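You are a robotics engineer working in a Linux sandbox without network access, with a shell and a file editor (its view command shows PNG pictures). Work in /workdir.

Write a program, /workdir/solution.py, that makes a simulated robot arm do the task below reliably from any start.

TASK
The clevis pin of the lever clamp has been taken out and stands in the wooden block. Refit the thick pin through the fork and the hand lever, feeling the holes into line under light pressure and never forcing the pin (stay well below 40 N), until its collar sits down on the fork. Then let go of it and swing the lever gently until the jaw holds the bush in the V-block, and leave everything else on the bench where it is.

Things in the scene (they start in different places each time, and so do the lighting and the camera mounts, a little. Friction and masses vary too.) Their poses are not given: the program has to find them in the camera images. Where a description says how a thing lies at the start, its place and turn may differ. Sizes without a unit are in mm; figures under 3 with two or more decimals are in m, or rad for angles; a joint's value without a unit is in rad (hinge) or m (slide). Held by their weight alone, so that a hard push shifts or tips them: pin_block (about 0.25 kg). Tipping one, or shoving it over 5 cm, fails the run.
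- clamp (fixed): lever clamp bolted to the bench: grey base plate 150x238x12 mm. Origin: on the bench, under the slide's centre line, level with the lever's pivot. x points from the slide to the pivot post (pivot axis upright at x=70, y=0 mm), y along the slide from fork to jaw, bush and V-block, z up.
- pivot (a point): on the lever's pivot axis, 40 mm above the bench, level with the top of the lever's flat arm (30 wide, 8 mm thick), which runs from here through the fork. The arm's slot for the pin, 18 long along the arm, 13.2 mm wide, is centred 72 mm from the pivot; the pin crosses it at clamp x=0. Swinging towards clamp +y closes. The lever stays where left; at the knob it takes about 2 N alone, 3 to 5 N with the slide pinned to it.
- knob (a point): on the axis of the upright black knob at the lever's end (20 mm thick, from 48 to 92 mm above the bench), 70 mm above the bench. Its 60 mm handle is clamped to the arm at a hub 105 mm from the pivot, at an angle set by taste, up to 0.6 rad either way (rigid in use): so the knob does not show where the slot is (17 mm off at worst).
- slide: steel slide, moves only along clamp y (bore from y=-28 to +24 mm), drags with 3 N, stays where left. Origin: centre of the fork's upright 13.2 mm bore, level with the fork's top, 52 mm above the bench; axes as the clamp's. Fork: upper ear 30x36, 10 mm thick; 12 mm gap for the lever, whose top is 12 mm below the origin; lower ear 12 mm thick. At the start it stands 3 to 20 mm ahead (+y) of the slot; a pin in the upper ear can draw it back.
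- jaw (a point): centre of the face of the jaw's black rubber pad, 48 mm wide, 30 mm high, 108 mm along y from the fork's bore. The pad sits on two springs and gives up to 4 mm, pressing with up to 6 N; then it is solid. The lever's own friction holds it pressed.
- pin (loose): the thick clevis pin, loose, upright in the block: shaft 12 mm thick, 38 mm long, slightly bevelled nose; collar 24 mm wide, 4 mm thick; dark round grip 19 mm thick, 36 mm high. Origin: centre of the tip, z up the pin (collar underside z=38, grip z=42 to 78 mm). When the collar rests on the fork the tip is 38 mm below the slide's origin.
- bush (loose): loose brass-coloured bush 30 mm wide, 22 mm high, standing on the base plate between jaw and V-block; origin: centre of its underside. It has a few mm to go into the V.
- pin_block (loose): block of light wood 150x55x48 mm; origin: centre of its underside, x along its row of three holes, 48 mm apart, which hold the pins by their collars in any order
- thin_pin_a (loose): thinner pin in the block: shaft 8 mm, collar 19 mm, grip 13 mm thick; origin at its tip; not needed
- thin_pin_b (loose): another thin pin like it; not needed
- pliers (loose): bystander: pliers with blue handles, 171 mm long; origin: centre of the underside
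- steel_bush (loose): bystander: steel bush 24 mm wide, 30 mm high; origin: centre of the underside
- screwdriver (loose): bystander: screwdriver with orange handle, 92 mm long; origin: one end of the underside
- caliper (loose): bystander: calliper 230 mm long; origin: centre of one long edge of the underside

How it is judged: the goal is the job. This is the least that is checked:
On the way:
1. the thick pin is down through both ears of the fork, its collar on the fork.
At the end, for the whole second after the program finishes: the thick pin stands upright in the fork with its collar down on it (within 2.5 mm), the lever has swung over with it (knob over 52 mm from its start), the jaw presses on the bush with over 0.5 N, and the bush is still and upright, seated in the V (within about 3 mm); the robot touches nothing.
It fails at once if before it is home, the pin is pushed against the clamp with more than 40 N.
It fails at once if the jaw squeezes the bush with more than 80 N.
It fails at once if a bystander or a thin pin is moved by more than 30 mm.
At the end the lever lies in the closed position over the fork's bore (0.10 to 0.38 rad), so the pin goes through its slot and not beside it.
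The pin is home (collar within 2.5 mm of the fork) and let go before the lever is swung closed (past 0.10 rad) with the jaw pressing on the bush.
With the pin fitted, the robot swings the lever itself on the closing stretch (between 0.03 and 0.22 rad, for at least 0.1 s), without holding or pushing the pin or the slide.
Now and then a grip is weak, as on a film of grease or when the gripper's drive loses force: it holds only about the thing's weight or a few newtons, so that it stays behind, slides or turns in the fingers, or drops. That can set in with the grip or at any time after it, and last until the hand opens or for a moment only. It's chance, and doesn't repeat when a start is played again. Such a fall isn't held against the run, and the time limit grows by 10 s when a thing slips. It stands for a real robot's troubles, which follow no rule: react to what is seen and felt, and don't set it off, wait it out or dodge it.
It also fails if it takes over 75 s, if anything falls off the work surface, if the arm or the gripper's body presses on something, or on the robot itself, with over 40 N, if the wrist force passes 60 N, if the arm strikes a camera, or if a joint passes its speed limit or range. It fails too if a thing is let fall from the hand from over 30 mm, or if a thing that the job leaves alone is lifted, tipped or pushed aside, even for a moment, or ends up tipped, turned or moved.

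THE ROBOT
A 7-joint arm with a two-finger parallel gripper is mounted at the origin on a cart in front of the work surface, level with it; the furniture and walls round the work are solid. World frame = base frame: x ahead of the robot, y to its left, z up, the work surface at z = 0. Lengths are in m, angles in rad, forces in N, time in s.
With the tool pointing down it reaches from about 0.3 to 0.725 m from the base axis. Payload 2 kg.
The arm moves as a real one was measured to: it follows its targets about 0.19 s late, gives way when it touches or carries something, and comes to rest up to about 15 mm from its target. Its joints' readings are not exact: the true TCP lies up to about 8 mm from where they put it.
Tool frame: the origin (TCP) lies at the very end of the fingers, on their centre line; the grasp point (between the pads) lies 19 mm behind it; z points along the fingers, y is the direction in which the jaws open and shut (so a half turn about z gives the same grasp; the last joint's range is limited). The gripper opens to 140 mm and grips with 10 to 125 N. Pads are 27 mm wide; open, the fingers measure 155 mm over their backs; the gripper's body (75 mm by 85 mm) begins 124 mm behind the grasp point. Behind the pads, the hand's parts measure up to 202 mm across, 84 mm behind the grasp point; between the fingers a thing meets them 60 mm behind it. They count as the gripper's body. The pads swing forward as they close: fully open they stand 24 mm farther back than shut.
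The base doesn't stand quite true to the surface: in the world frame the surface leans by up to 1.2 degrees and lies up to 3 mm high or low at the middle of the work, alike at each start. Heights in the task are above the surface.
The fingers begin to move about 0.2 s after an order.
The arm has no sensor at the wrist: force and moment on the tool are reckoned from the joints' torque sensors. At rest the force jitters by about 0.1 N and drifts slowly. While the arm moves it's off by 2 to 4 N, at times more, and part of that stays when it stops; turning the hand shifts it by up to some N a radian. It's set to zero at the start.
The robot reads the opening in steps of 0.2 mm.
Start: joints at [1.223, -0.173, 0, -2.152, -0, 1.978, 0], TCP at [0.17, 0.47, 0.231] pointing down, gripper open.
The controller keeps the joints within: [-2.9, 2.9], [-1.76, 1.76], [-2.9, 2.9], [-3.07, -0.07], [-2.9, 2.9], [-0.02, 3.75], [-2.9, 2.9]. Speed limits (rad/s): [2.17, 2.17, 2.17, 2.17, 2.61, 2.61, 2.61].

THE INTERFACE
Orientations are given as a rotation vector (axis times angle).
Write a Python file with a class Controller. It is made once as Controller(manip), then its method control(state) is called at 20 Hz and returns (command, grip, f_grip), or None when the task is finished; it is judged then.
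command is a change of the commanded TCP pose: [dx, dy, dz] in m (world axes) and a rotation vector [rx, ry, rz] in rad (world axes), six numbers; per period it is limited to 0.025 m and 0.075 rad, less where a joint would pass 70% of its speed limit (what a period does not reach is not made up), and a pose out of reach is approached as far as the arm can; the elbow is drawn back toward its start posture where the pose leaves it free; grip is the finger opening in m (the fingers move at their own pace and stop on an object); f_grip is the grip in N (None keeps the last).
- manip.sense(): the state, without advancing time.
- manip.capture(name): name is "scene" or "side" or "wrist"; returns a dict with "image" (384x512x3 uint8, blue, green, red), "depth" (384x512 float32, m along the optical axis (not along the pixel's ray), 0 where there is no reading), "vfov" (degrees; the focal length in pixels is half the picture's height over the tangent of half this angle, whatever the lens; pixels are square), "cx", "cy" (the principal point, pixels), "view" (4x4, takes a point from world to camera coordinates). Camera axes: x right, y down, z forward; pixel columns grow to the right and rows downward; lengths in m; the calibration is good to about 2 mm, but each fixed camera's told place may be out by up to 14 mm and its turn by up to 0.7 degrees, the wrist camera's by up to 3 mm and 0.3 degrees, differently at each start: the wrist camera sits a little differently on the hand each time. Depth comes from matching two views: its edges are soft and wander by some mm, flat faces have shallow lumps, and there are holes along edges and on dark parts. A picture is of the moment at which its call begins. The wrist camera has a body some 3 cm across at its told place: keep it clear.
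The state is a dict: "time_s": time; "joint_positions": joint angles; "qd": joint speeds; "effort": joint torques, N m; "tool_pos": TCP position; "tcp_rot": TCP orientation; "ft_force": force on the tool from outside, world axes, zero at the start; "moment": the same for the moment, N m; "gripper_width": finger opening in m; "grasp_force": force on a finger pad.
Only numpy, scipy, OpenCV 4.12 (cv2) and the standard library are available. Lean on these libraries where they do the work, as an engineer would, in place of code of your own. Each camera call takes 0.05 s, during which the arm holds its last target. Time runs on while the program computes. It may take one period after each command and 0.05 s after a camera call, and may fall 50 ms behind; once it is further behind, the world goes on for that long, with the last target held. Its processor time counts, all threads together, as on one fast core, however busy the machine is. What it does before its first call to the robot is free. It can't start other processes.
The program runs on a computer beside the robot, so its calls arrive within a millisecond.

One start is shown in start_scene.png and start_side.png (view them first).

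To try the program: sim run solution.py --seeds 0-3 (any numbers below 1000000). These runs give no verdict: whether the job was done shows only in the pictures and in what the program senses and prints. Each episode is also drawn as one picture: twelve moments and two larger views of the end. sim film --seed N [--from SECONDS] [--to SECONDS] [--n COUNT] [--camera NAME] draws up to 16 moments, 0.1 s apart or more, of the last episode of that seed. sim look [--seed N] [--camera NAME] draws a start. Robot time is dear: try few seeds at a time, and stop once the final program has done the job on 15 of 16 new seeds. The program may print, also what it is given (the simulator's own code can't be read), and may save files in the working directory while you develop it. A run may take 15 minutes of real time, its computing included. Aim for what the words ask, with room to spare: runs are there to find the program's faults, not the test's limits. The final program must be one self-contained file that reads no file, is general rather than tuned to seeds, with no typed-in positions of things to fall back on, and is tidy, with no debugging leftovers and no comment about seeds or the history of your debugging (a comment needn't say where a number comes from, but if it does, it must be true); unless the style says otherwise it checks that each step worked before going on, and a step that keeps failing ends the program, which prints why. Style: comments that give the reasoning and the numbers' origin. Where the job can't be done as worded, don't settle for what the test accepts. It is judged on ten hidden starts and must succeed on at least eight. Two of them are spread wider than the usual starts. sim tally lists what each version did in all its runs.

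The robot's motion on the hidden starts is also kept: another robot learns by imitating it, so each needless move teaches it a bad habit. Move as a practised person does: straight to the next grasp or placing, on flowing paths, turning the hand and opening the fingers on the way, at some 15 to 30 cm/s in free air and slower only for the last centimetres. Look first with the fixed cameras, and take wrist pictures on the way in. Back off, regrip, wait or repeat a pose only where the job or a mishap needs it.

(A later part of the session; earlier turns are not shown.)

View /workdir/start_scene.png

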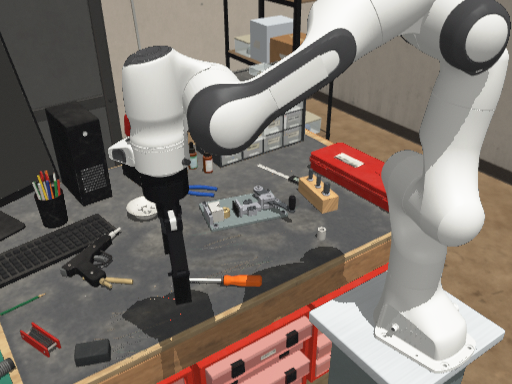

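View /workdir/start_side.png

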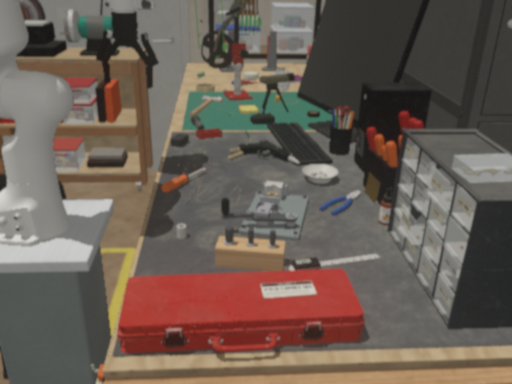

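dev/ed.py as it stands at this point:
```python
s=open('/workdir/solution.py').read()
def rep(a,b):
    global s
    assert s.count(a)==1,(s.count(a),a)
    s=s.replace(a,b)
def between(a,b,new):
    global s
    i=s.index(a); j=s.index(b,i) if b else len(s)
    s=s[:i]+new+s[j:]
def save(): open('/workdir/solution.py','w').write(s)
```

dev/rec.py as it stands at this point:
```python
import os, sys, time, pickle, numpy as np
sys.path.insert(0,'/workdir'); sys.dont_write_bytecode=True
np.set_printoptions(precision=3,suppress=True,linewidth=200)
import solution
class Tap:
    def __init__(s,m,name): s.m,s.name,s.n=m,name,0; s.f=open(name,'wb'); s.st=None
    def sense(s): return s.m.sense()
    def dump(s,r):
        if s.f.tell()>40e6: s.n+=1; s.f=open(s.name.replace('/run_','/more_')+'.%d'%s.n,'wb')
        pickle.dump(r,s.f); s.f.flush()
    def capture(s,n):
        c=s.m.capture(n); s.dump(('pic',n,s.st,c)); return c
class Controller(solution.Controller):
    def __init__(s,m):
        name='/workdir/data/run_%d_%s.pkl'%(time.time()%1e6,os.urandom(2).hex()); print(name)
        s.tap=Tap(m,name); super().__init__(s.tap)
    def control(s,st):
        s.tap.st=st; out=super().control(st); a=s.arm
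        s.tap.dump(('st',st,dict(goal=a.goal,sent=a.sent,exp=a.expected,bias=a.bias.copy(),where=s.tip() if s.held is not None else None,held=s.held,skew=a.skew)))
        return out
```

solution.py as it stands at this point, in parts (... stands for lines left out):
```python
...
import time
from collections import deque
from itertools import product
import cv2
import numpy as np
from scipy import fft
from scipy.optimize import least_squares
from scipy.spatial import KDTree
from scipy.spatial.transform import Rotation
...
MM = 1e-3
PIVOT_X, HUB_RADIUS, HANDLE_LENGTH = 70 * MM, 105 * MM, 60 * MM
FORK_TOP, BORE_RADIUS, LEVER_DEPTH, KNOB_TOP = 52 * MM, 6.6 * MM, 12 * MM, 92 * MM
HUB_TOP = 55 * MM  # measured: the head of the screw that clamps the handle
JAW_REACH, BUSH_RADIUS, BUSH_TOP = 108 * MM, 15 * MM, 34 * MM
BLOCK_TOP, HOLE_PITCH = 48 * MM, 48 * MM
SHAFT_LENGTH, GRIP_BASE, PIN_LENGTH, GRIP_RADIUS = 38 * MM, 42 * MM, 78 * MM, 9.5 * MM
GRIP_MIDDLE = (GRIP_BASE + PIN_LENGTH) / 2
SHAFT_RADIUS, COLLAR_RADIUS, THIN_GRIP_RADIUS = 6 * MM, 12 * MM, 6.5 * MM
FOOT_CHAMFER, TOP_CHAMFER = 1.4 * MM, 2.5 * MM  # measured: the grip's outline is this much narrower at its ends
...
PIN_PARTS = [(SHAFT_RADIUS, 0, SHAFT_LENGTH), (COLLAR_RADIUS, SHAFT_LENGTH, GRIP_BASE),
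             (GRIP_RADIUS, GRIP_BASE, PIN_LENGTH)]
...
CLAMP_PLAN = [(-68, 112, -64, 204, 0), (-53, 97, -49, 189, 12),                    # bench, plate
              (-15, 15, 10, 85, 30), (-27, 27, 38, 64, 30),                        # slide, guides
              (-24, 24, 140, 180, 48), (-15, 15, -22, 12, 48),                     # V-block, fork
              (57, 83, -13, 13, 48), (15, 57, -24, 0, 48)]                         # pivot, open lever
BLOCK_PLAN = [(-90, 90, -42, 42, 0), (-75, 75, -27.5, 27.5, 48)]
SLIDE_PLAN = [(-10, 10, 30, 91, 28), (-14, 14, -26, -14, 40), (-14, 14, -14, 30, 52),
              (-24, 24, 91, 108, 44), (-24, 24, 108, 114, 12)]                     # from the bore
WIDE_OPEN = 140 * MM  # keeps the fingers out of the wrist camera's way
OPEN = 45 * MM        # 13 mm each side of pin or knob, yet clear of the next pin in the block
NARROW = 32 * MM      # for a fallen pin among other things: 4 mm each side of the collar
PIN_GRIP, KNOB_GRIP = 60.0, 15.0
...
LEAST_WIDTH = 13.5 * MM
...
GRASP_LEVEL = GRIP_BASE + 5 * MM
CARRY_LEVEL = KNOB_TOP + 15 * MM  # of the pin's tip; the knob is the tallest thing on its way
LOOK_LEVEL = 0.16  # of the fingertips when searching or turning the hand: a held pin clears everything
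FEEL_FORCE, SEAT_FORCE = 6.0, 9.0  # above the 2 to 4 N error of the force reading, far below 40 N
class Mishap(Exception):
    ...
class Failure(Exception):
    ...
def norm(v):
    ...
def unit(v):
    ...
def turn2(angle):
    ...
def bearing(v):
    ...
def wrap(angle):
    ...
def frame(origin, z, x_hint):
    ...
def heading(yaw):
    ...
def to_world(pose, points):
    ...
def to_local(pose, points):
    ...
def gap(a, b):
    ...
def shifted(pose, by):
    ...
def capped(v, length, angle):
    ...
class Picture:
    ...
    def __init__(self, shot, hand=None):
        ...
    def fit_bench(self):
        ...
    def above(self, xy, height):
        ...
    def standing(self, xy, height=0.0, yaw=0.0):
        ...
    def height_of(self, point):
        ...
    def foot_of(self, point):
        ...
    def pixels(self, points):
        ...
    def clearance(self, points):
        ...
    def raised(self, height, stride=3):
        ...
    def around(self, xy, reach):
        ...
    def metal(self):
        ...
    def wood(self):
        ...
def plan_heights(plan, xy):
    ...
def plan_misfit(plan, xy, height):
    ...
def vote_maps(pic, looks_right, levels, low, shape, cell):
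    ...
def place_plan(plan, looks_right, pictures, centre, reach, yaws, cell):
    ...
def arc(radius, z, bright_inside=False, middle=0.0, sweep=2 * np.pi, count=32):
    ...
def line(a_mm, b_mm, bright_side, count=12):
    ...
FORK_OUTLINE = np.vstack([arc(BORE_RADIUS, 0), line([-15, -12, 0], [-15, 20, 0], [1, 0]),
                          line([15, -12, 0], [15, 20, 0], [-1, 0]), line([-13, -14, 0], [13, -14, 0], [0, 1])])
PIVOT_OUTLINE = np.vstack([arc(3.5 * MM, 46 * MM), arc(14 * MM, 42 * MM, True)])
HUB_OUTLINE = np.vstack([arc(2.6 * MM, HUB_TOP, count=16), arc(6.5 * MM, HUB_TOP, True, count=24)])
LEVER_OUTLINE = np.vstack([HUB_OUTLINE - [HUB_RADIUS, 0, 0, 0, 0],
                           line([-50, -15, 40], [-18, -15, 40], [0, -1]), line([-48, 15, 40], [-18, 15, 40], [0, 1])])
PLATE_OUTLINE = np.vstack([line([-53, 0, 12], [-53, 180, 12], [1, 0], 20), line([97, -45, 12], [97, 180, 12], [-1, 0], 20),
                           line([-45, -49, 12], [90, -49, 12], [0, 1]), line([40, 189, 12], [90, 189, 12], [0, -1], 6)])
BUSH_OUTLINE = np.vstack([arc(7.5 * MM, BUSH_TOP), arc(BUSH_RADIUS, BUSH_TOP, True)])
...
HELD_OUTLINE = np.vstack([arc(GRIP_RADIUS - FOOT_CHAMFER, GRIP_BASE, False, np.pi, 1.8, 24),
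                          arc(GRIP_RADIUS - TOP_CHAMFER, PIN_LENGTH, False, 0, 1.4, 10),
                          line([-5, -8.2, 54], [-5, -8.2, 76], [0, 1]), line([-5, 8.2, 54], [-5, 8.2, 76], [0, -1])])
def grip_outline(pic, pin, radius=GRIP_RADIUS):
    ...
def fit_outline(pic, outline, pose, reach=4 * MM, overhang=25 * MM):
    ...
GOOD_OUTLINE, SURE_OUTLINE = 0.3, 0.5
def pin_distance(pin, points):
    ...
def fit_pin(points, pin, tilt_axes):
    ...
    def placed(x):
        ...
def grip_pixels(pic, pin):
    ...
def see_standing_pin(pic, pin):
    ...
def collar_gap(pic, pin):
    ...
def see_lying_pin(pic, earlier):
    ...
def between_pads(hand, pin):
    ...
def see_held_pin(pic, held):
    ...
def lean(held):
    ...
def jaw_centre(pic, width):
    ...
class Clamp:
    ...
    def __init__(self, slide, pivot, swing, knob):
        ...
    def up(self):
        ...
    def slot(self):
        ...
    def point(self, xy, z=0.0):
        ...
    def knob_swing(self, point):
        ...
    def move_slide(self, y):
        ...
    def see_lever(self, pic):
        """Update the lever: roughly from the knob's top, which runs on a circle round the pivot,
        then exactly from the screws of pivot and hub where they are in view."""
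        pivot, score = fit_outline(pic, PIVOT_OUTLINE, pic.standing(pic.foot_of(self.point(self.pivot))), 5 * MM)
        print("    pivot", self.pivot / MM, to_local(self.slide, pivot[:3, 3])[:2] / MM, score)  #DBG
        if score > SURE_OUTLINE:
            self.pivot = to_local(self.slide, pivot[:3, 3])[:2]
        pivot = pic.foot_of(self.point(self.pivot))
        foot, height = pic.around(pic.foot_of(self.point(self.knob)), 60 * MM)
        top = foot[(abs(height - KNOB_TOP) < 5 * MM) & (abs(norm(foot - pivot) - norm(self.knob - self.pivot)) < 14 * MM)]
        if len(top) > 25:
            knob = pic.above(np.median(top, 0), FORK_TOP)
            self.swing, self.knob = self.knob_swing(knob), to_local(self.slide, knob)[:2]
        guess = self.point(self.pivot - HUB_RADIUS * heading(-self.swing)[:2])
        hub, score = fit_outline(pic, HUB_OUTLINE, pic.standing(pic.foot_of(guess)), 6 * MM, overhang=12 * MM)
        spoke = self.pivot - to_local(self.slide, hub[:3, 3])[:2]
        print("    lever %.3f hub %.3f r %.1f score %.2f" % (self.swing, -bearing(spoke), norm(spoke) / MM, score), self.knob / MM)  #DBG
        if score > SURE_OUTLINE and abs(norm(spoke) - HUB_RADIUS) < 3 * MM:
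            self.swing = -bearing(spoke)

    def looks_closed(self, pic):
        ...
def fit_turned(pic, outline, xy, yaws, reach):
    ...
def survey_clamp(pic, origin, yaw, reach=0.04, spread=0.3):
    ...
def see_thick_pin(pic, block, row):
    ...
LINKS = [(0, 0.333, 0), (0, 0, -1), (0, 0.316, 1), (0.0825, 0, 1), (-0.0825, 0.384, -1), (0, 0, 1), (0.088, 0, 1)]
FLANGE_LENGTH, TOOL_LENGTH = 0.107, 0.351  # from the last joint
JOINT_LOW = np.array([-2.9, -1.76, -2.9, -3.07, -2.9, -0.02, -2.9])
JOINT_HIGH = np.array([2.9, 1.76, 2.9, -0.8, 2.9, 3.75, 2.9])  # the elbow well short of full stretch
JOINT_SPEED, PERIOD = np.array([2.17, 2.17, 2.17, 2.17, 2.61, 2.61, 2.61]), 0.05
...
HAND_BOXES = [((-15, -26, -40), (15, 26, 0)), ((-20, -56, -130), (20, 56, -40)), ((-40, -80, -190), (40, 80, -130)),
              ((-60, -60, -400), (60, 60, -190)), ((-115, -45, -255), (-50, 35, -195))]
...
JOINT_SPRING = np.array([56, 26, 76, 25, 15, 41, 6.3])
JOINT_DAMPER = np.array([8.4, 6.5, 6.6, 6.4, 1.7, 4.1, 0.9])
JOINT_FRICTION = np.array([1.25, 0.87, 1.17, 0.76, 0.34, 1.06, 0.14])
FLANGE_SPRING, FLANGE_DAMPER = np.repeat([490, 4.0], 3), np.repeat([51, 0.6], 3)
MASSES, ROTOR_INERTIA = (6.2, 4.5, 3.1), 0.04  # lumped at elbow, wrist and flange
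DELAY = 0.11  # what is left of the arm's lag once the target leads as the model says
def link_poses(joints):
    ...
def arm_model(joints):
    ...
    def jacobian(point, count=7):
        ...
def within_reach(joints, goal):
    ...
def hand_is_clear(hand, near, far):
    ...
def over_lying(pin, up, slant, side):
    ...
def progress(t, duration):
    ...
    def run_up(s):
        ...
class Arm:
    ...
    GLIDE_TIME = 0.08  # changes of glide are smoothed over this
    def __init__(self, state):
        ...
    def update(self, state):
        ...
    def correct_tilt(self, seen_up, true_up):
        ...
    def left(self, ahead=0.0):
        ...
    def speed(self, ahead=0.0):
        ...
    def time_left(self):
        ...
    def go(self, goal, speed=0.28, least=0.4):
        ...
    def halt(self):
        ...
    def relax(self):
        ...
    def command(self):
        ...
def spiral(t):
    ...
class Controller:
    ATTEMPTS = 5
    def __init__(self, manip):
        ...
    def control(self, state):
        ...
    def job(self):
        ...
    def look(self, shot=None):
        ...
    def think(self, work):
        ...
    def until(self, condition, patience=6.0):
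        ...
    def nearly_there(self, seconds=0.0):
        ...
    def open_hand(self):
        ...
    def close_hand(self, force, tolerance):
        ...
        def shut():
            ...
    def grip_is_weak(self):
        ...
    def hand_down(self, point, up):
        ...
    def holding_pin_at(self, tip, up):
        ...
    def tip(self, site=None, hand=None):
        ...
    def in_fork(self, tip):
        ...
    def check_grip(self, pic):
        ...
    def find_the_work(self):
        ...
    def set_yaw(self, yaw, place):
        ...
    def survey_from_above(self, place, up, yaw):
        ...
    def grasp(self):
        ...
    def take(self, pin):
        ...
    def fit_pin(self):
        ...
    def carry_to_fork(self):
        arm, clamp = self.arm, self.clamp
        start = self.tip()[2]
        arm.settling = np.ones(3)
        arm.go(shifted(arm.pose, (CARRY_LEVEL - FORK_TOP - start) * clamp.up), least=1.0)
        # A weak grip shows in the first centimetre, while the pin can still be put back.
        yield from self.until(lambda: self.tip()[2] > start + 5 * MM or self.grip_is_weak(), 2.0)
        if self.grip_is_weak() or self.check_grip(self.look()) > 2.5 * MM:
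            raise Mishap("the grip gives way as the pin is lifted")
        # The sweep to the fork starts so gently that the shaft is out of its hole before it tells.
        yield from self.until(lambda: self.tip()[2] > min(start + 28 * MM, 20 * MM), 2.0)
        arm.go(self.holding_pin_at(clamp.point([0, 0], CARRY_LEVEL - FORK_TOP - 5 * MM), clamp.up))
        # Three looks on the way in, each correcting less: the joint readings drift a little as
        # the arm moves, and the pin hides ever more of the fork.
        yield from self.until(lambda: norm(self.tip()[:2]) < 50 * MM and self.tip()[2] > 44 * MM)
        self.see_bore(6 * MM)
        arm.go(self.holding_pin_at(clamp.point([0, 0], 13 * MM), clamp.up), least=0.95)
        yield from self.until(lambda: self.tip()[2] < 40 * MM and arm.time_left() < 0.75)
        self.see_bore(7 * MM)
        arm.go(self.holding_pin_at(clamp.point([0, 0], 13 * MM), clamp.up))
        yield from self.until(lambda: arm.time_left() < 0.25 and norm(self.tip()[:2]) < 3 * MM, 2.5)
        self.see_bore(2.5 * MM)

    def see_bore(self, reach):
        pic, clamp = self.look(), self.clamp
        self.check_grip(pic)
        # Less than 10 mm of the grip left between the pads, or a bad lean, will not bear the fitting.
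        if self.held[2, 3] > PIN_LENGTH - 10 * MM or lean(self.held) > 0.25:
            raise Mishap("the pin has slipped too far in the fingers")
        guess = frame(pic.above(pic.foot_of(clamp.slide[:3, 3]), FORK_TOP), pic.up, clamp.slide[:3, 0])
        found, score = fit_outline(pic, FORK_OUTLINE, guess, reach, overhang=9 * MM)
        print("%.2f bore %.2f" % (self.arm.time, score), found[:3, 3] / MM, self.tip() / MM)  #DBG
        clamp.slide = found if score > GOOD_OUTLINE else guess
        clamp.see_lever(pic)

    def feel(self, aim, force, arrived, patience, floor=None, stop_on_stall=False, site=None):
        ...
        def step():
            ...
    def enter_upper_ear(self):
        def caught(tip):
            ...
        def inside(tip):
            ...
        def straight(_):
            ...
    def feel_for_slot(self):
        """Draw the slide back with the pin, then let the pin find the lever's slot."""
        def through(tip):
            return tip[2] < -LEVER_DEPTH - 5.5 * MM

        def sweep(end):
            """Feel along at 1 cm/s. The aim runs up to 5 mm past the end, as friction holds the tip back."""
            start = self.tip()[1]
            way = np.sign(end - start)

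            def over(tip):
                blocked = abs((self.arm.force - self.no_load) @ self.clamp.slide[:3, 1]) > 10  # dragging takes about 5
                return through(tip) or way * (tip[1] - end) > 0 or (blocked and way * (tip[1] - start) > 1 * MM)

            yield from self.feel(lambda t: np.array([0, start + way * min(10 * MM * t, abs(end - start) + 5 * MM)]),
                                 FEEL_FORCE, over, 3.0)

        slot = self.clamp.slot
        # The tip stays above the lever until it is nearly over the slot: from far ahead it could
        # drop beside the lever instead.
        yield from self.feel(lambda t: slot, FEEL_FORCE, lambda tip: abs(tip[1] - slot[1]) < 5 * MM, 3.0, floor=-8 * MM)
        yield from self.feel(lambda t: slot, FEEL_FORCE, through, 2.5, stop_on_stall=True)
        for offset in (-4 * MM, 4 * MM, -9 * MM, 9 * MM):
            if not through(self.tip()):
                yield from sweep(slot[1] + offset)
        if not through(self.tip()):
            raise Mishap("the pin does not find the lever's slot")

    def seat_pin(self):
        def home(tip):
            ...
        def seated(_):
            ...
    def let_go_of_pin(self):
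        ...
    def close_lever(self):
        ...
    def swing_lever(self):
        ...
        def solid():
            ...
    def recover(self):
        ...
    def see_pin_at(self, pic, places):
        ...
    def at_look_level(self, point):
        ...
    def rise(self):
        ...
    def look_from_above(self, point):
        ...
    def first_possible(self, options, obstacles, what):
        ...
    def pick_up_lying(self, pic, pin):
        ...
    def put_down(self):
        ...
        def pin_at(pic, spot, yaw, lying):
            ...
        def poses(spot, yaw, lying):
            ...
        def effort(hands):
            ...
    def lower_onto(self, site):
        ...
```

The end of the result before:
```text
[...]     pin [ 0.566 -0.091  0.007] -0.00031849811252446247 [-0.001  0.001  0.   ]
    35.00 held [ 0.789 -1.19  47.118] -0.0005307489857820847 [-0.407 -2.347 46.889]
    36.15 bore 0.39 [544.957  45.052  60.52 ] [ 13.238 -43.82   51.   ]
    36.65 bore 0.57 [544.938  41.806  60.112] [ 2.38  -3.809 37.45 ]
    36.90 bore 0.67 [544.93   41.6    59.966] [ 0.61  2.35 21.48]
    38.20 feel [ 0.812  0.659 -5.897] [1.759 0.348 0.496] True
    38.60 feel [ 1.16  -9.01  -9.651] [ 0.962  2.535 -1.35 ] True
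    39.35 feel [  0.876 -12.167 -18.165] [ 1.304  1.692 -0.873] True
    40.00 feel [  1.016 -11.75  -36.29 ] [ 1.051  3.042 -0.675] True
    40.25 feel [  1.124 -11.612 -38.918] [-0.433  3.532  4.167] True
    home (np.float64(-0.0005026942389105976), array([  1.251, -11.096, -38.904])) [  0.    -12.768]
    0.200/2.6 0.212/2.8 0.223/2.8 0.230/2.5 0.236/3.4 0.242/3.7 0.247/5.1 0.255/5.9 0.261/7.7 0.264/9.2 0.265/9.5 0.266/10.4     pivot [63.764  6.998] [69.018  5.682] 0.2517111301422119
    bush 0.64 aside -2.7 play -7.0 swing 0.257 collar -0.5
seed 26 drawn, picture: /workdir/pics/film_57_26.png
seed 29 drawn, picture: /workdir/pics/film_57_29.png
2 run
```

```bash
cd /workdir/dev; cat > e.py <<'E'
from ed import *
rep('''        if score > SURE_OUTLINE:
            self.pivot = to_local(self.slide, pivot[:3, 3])[:2]
''','''        x, y, _ = to_local(self.slide, pivot[:3, 3])
        if score > SURE_OUTLINE and abs(x - PIVOT_X) < 2.5 * MM:
            self.pivot = np.array([PIVOT_X, y])
''')
between('''        # Three looks on the way in''','''    def see_bore''','''        yield from self.until(lambda: norm(self.tip()[:2]) < 50 * MM and self.tip()[2] > 44 * MM)
        self.check_carry(self.look())
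        arm.go(self.holding_pin_at(clamp.point([0, 0], 13 * MM), clamp.up), least=0.95)
        # The joint readings drift a little as the arm moves, so the bore is measured again on the
        # way down, once the picture is no longer blurred and before the pin hides the fork.
        yield from self.until(lambda: self.tip()[2] < 40 * MM and arm.time_left() < 0.75)
        self.see_bore(7 * MM)
        arm.go(self.holding_pin_at(clamp.point([0, 0], 13 * MM), clamp.up))
        yield from self.until(lambda: arm.time_left() < 0.25 and norm(self.tip()[:2]) < 3 * MM, 2.5)
        self.see_bore(2.5 * MM)

    def check_carry(self, pic):
        self.check_grip(pic)
        # Less than 10 mm of the grip left between the pads, or a bad lean, will not bear the fitting.
        if self.held[2, 3] > PIN_LENGTH - 10 * MM or lean(self.held) > 0.25:
            raise Mishap("the pin has slipped too far in the fingers")

''')
between('''        pic, clamp = self.look(), self.clamp
        self.check_grip(pic)''','''        guess = frame(pic.above(pic.foot_of(clamp.slide''','''        pic, clamp = self.look(), self.clamp
        self.check_carry(pic)
''')
rep("abs(tip[1] - slot[1]) < 5 * MM, 3.0","abs(tip[1] - slot[1]) < 3.5 * MM, 3.0")
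save()
E
python e.py; cd ..; awk 'length>120 && !/#DBG/{print NR": "length": "$0}' solution.py; python -m pyflakes solution.py; sim run dev/rec.py --seeds 30-33 | grep -v '^        '
```

```text
296: 123: PLATE_OUTLINE = np.vstack([line([-53, 0, 12], [-53, 180, 12], [1, 0], 20), line([97, -45, 12], [97, 180, 12], [-1, 0], 20),
508: 121:         return self.swing - wrap(bearing(to_local(self.slide, point)[:2] - self.pivot) - bearing(self.knob - self.pivot))
524: 122:         top = foot[(abs(height - KNOB_TOP) < 5 * MM) & (abs(norm(foot - pivot) - norm(self.knob - self.pivot)) < 14 * MM)]
572: 121:     travel = min(np.arange(-32, 28) * MM, key=lambda s: plan_misfit(SLIDE_PLAN, xy[on_track] - [0, s], height[on_track]))
574: 121:     slide, slide_score = fit_outline(pic, FORK_OUTLINE, pic.standing(origin + axes @ [0, travel], FORK_TOP, yaw), 6 * MM)
584: 128:     lever, lever_score = yield from fit_turned(pic, LEVER_OUTLINE, pivot[:2, 3], yaw + rough + np.arange(-6, 7) * 0.012, 1 * MM)
600: 131:     _, block, row = yield from place_plan(BLOCK_PLAN, Picture.wood, [pic], block, 0.04, row + np.arange(-0.42, 0.43, 0.07), 3 * MM)
645: 133:         poses.append(poses[-1] @ [[c, -s, 0, a], [s * cos, c * cos, -sin, -d * sin], [s * sin, c * sin, cos, d * cos], [0, 0, 0, 1]])
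892: 125:         yield from self.until(lambda: arm.time_left() < 0.05 and norm((arm.position - arm.goal[:3, 3])[:2]) < tolerance, 2.5)
1155: 122:         yield from self.feel(lambda t: slot, FEEL_FORCE, lambda tip: abs(tip[1] - slot[1]) < 3.5 * MM, 3.0, floor=-8 * MM)
1255: 124:         if self.see_pin_at(self.look(), [p for p in (self.stood, in_fork) if norm(to_local(p, arm.position)[:2]) < 8 * MM]):
seed 30: ran (17.39 s, 0.24 s of it while the program computed)
  peaks (forces smoothed over 0.04 s; joint_speed as a share of its limit): {'wrist_N': 11.04, 'joint_speed': 0.44}
  printed:
    /workdir/data/run_229999_13e7.pkl
    coarse 0.47081673 [0.502 0.05 ] -0.02159265358979567 0.80998284 [ 0.55 -0.15] -0.12807458070347552
    survey 1.06 0.57 0.54 0.53 0.51 [0.515 0.046] yaw 0.051 rough -0.318 swing -0.265 [0.071 0.004] 197
    clamp [0.515 0.04  0.056] [ 0.    -0.015] [-0.086 -0.05 ] [ 0.014  0.006 -0.   ]
    hole 0.38 0.51 [0.003 0.002]
    hole 0.40 0.56 [-0.001  0.004]
    hole 0.50 0.48 [-0.    -0.001]
    hole 0.40 0.63 [0.004 0.003]
    hole 0.37 0.60 [0.005 0.003]
    hole 0.53 0.52 [0.002 0.001]
    pin [ 0.594 -0.163  0.014] 0.009821148479429713 [-0.     0.001  0.   ]
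    5.19 held [ 0.514 -0.743 45.164] 0.0023080120442031267 [-1.059 -1.175 45.372]
    7.29 bore 0.81 [515.173  40.059  56.301] [-0.833 -0.23  38.179]
    7.54 bore 0.85 [515.361  40.365  56.313] [ 0.534  0.526 21.425]
    9.04 feel [ 0.926  0.654 -7.132] [-0.237 -0.592  0.61 ] True
    9.69 feel [  1.003 -15.989 -10.842] [-1.682  0.807 -0.147] True
    10.69 feel [  0.279 -16.315 -18.441] [-0.69  -0.003  1.725] True
    11.34 feel [  0.503 -15.913 -35.983] [ 0.176 -0.087 -0.562] True
    11.49 feel [  0.555 -15.857 -38.719] [-0.806 -0.531  4.926] True
    home (np.float64(-7.115934343633612e-05), array([  0.854, -15.544, -38.473])) [  0.    -15.341]
    0.208/0.5 0.219/0.5 0.227/0.2 0.233/0.5 0.239/0.4 0.245/0.5 0.251/0.8 0.259/2.8 0.264/5.3 0.265/6.7 0.265/7.4     pivot [70.     5.911] [70.638  3.551] 0.8086773157119751
    bush 0.48 aside -1.7 play -5.2 swing 0.269 collar -0.1
seed 31: ran (16.75 s)
  peaks (forces smoothed over 0.04 s; joint_speed as a share of its limit): {'wrist_N': 12.08, 'joint_speed': 0.36}
  printed:
    /workdir/data/run_230000_3fce.pkl
    coarse 0.3308876 [ 0.622 -0.014] -0.021592653589795677 0.96952224 [ 0.574 -0.15 ] -0.33281301868704927
    survey 1.05 0.68 0.86 0.87 0.71 [ 0.633 -0.026] yaw -0.031 rough -0.294 swing -0.283 [0.07  0.006] 198
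    clamp [ 0.634 -0.032  0.056] [ 0.    -0.014] [-0.091 -0.007] [ 0.012  0.006 -0.   ]
    hole 0.79 0.52 [ 0.001 -0.   ]
    hole 0.41 0.95 [-0.003 -0.001]
    hole 0.43 0.93 [ 0.001 -0.003]
    pin [ 0.544 -0.136  0.015] 0.010140262867134365 [ 0.     0.004 -0.   ]
    5.10 held [ 0.4   -3.234 46.176] 0.00040959583454508724 [-0.485 -3.213 46.425]
    6.85 bore 0.71 [632.611 -32.443  56.112] [-1.312 -1.019 39.675]
    7.10 bore 0.63 [632.624 -32.302  56.259] [-0.169  0.077 20.12 ]
    8.30 feel [ 0.326  0.347 -5.91 ] [-0.905  1.125 -1.055] True
    8.95 feel [  0.177 -12.239 -10.114] [-1.745  2.7   -0.134] True
    9.60 feel [  0.451 -13.246 -17.733] [-1.     1.337 -0.034] True
    10.25 feel [  0.831 -12.912 -35.134] [-1.613  1.502 -0.319] True
    10.80 MOVED [-0.544 -3.177 42.679] 0.0004095958345450878
    10.80 feel [  1.7   -12.767 -38.265] [-2.36   1.885  4.327] True
    home (np.float64(-5.937615353098641e-05), array([  1.658, -12.461, -38.224])) [  0.    -13.141]
    0.203/0.9 0.216/1.1 0.226/1.5 0.232/1.6 0.237/2.2 0.243/2.8 0.250/3.2 0.256/4.6 0.258/5.2 0.258/5.3 0.260/5.6 0.263/6.3 0.266/7.2     pivot [70.     7.161] [70.234  7.154] 0.0
    bush 0.57 aside -2.3 play -3.7 swing 0.257 collar -0.1
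seed 32: ran (19.14 s, 0.09 s of it while the program computed)
  peaks (forces smoothed over 0.04 s; joint_speed as a share of its limit): {'wrist_N': 13.78, 'joint_speed': 0.33}
  printed:
    /workdir/data/run_230000_6315.pkl
    coarse 0.5159173 [0.549 0.03 ] -0.15159265358979557 0.8080687 [ 0.42  -0.094] 0.26319069530373784
    survey 1.09 0.49 0.56 0.45 0.45 [0.564 0.017] yaw -0.137 rough -0.217 swing -0.187 [0.07  0.005] 182
    clamp [0.566 0.012 0.059] [ 0.    -0.008] [-0.095 -0.008] [ 0.019  0.01  -0.   ]
    hole 0.41 0.55 [ 0.002 -0.   ]
    hole 0.40 0.59 [0.003 0.002]
    hole 0.54 0.66 [-0.     0.002]
    hole 0.35 0.52 [0.003 0.003]
    hole 0.36 0.60 [0.003 0.004]
    hole 0.54 0.56 [0.001 0.002]
    hole 0.43 0.93 [0.    0.004]
    hole 0.41 0.92 [-0.004 -0.   ]
    hole 0.84 0.47 [-0.001  0.002]
    pin [ 0.476 -0.092  0.018] 0.009704749125861988 [ 0.     0.001 -0.   ]
    5.29 held [ 0.201 -0.401 46.179] 0.0023913155215280627 [-0.944 -1.17  46.127]
    6.49 MOVED [-1.707 -0.314 46.508] 0.033464771828286485
    6.99 bore 0.76 [563.259  12.62   59.143] [-2.425 -0.741 39.736]
    7.24 bore 0.73 [563.702  12.858  59.212] [ 0.677  0.27  19.653]
    8.44 MOVED [-2.027 -0.333 45.777] 0.033464771828286485
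    9.09 MOVED [-3.153 -0.362 41.297] 0.0808177883319559
    9.34 feel [ 0.181  0.69  -1.366] [0.75  0.211 4.913] False
    9.49 feel [-0.471  0.624 -3.046] [0.373 0.483 1.213] True
    9.59 MOVED [-2.448 -0.44  41.338] 0.08081778833195591
    9.59 feel [ 0.196  0.793 -5.708] [0.043 0.133 0.346] True
    9.89 feel [ 0.742 -2.941 -9.15 ] [0.662 3.271 1.089] True
    10.84 feel [  0.866  -5.163 -13.149] [1.145 3.703 4.704] False
    11.69 feel [ -0.504 -10.65  -15.505] [2.13  4.997 2.933] True
    12.19 feel [ -1.188 -10.543 -17.711] [1.674 0.741 2.457] True
    12.74 MOVED [ 1.456 -0.468 41.454] 0.009564200946389162
    12.94 feel [  2.015 -10.377 -35.645] [3.325 4.84  0.311] True
    13.09 feel [  2.447 -10.277 -39.307] [2.202 4.672 4.054] True
    home (np.float64(-0.0002878268406219797), array([  1.821, -10.055, -38.706])) [ 0.    -5.985]
    0.206/-0.7 0.220/-1.6 0.232/-1.4 0.242/0.2 0.248/0.9 0.253/0.9 0.259/0.4 0.268/-0.2 0.278/-0.6 0.288/0.2 0.295/1.4 0.296/2.7 0.296/3.4 0.297/4.5 0.300/5.2 0.304/6.5 0.306/8.3 0.306/9.2     pivot [70.     6.683] [70.04   6.733] 0.0
    bush 0.45 aside -5.6 play -3.0 swing 0.283 collar -0.3
seed 33: ran (17.4 s, 0.05 s of it while the program computed)
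  peaks (forces smoothed over 0.04 s; joint_speed as a share of its limit): {'wrist_N': 11.53, 'joint_speed': 0.38}
  printed:
    /workdir/data/run_230000_ea2d.pkl
    coarse 0.53255737 [ 0.589 -0.034] -0.15159265358979554 0.76356614 [ 0.518 -0.206] 0.13225360919649665
    survey 1.07 0.57 0.73 0.71 0.67 [ 0.6   -0.023] yaw -0.156 rough -0.235 swing -0.221 [0.07  0.005] 180
    clamp [ 0.6   -0.028  0.057] [ 0.   -0.01] [-0.086 -0.052] [ 0.021  0.005 -0.   ]
    hole 0.56 0.48 [-0.001 -0.005]
    hole 0.38 0.54 [0.002 0.002]
    hole 0.34 0.61 [0.002 0.004]
    pin [ 0.471 -0.205  0.016] 0.009780500775577261 [-0.     0.001  0.   ]
    5.30 held [ 1.231 -0.797 46.955] 0.0015703715338773665 [-0.811 -1.496 46.856]
    7.45 bore 0.88 [598.043 -28.058  57.087] [-1.114  0.41  39.034]
    7.70 bore 0.88 [598.106 -27.933  57.035] [ 0.785  1.351 20.368]
    9.15 feel [ 0.725  0.385 -5.538] [ 0.07  -1.167 -0.384] True
    9.65 feel [  0.919  -9.132 -10.545] [ 1.794  3.018 -0.416] True
    10.50 feel [  0.723 -11.419 -18.061] [1.89  3.241 0.427] True
    11.25 feel [  0.932 -11.119 -35.259] [0.113 3.734 0.98 ] True
    11.45 feel [  1.257 -10.932 -38.707] [-1.931  3.148  4.073] True
    home (np.float64(-0.0003267013332770713), array([  1.166, -10.797, -38.642])) [  0.    -10.649]
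    0.213/0.5 0.226/0.8 0.236/0.3 0.241/0.1 0.244/0.2 0.249/0.9 0.256/1.3 0.265/1.6 0.274/2.6 0.275/2.9 0.276/3.5 0.276/5.1 0.279/6.6 0.282/7.2     pivot [70.    5.61] [70.398  5.754] 0.8091956973075867
    bush 0.58 aside -1.2 play -5.7 swing 0.268 collar -0.4
seed 30 drawn, picture: /workdir/pics/film_63_30.png
seed 31 drawn, picture: /workdir/pics/film_63_31.png
seed 32 drawn, picture: /workdir/pics/film_63_32.png
seed 33 drawn, picture: /workdir/pics/film_63_33.png
4 run
```

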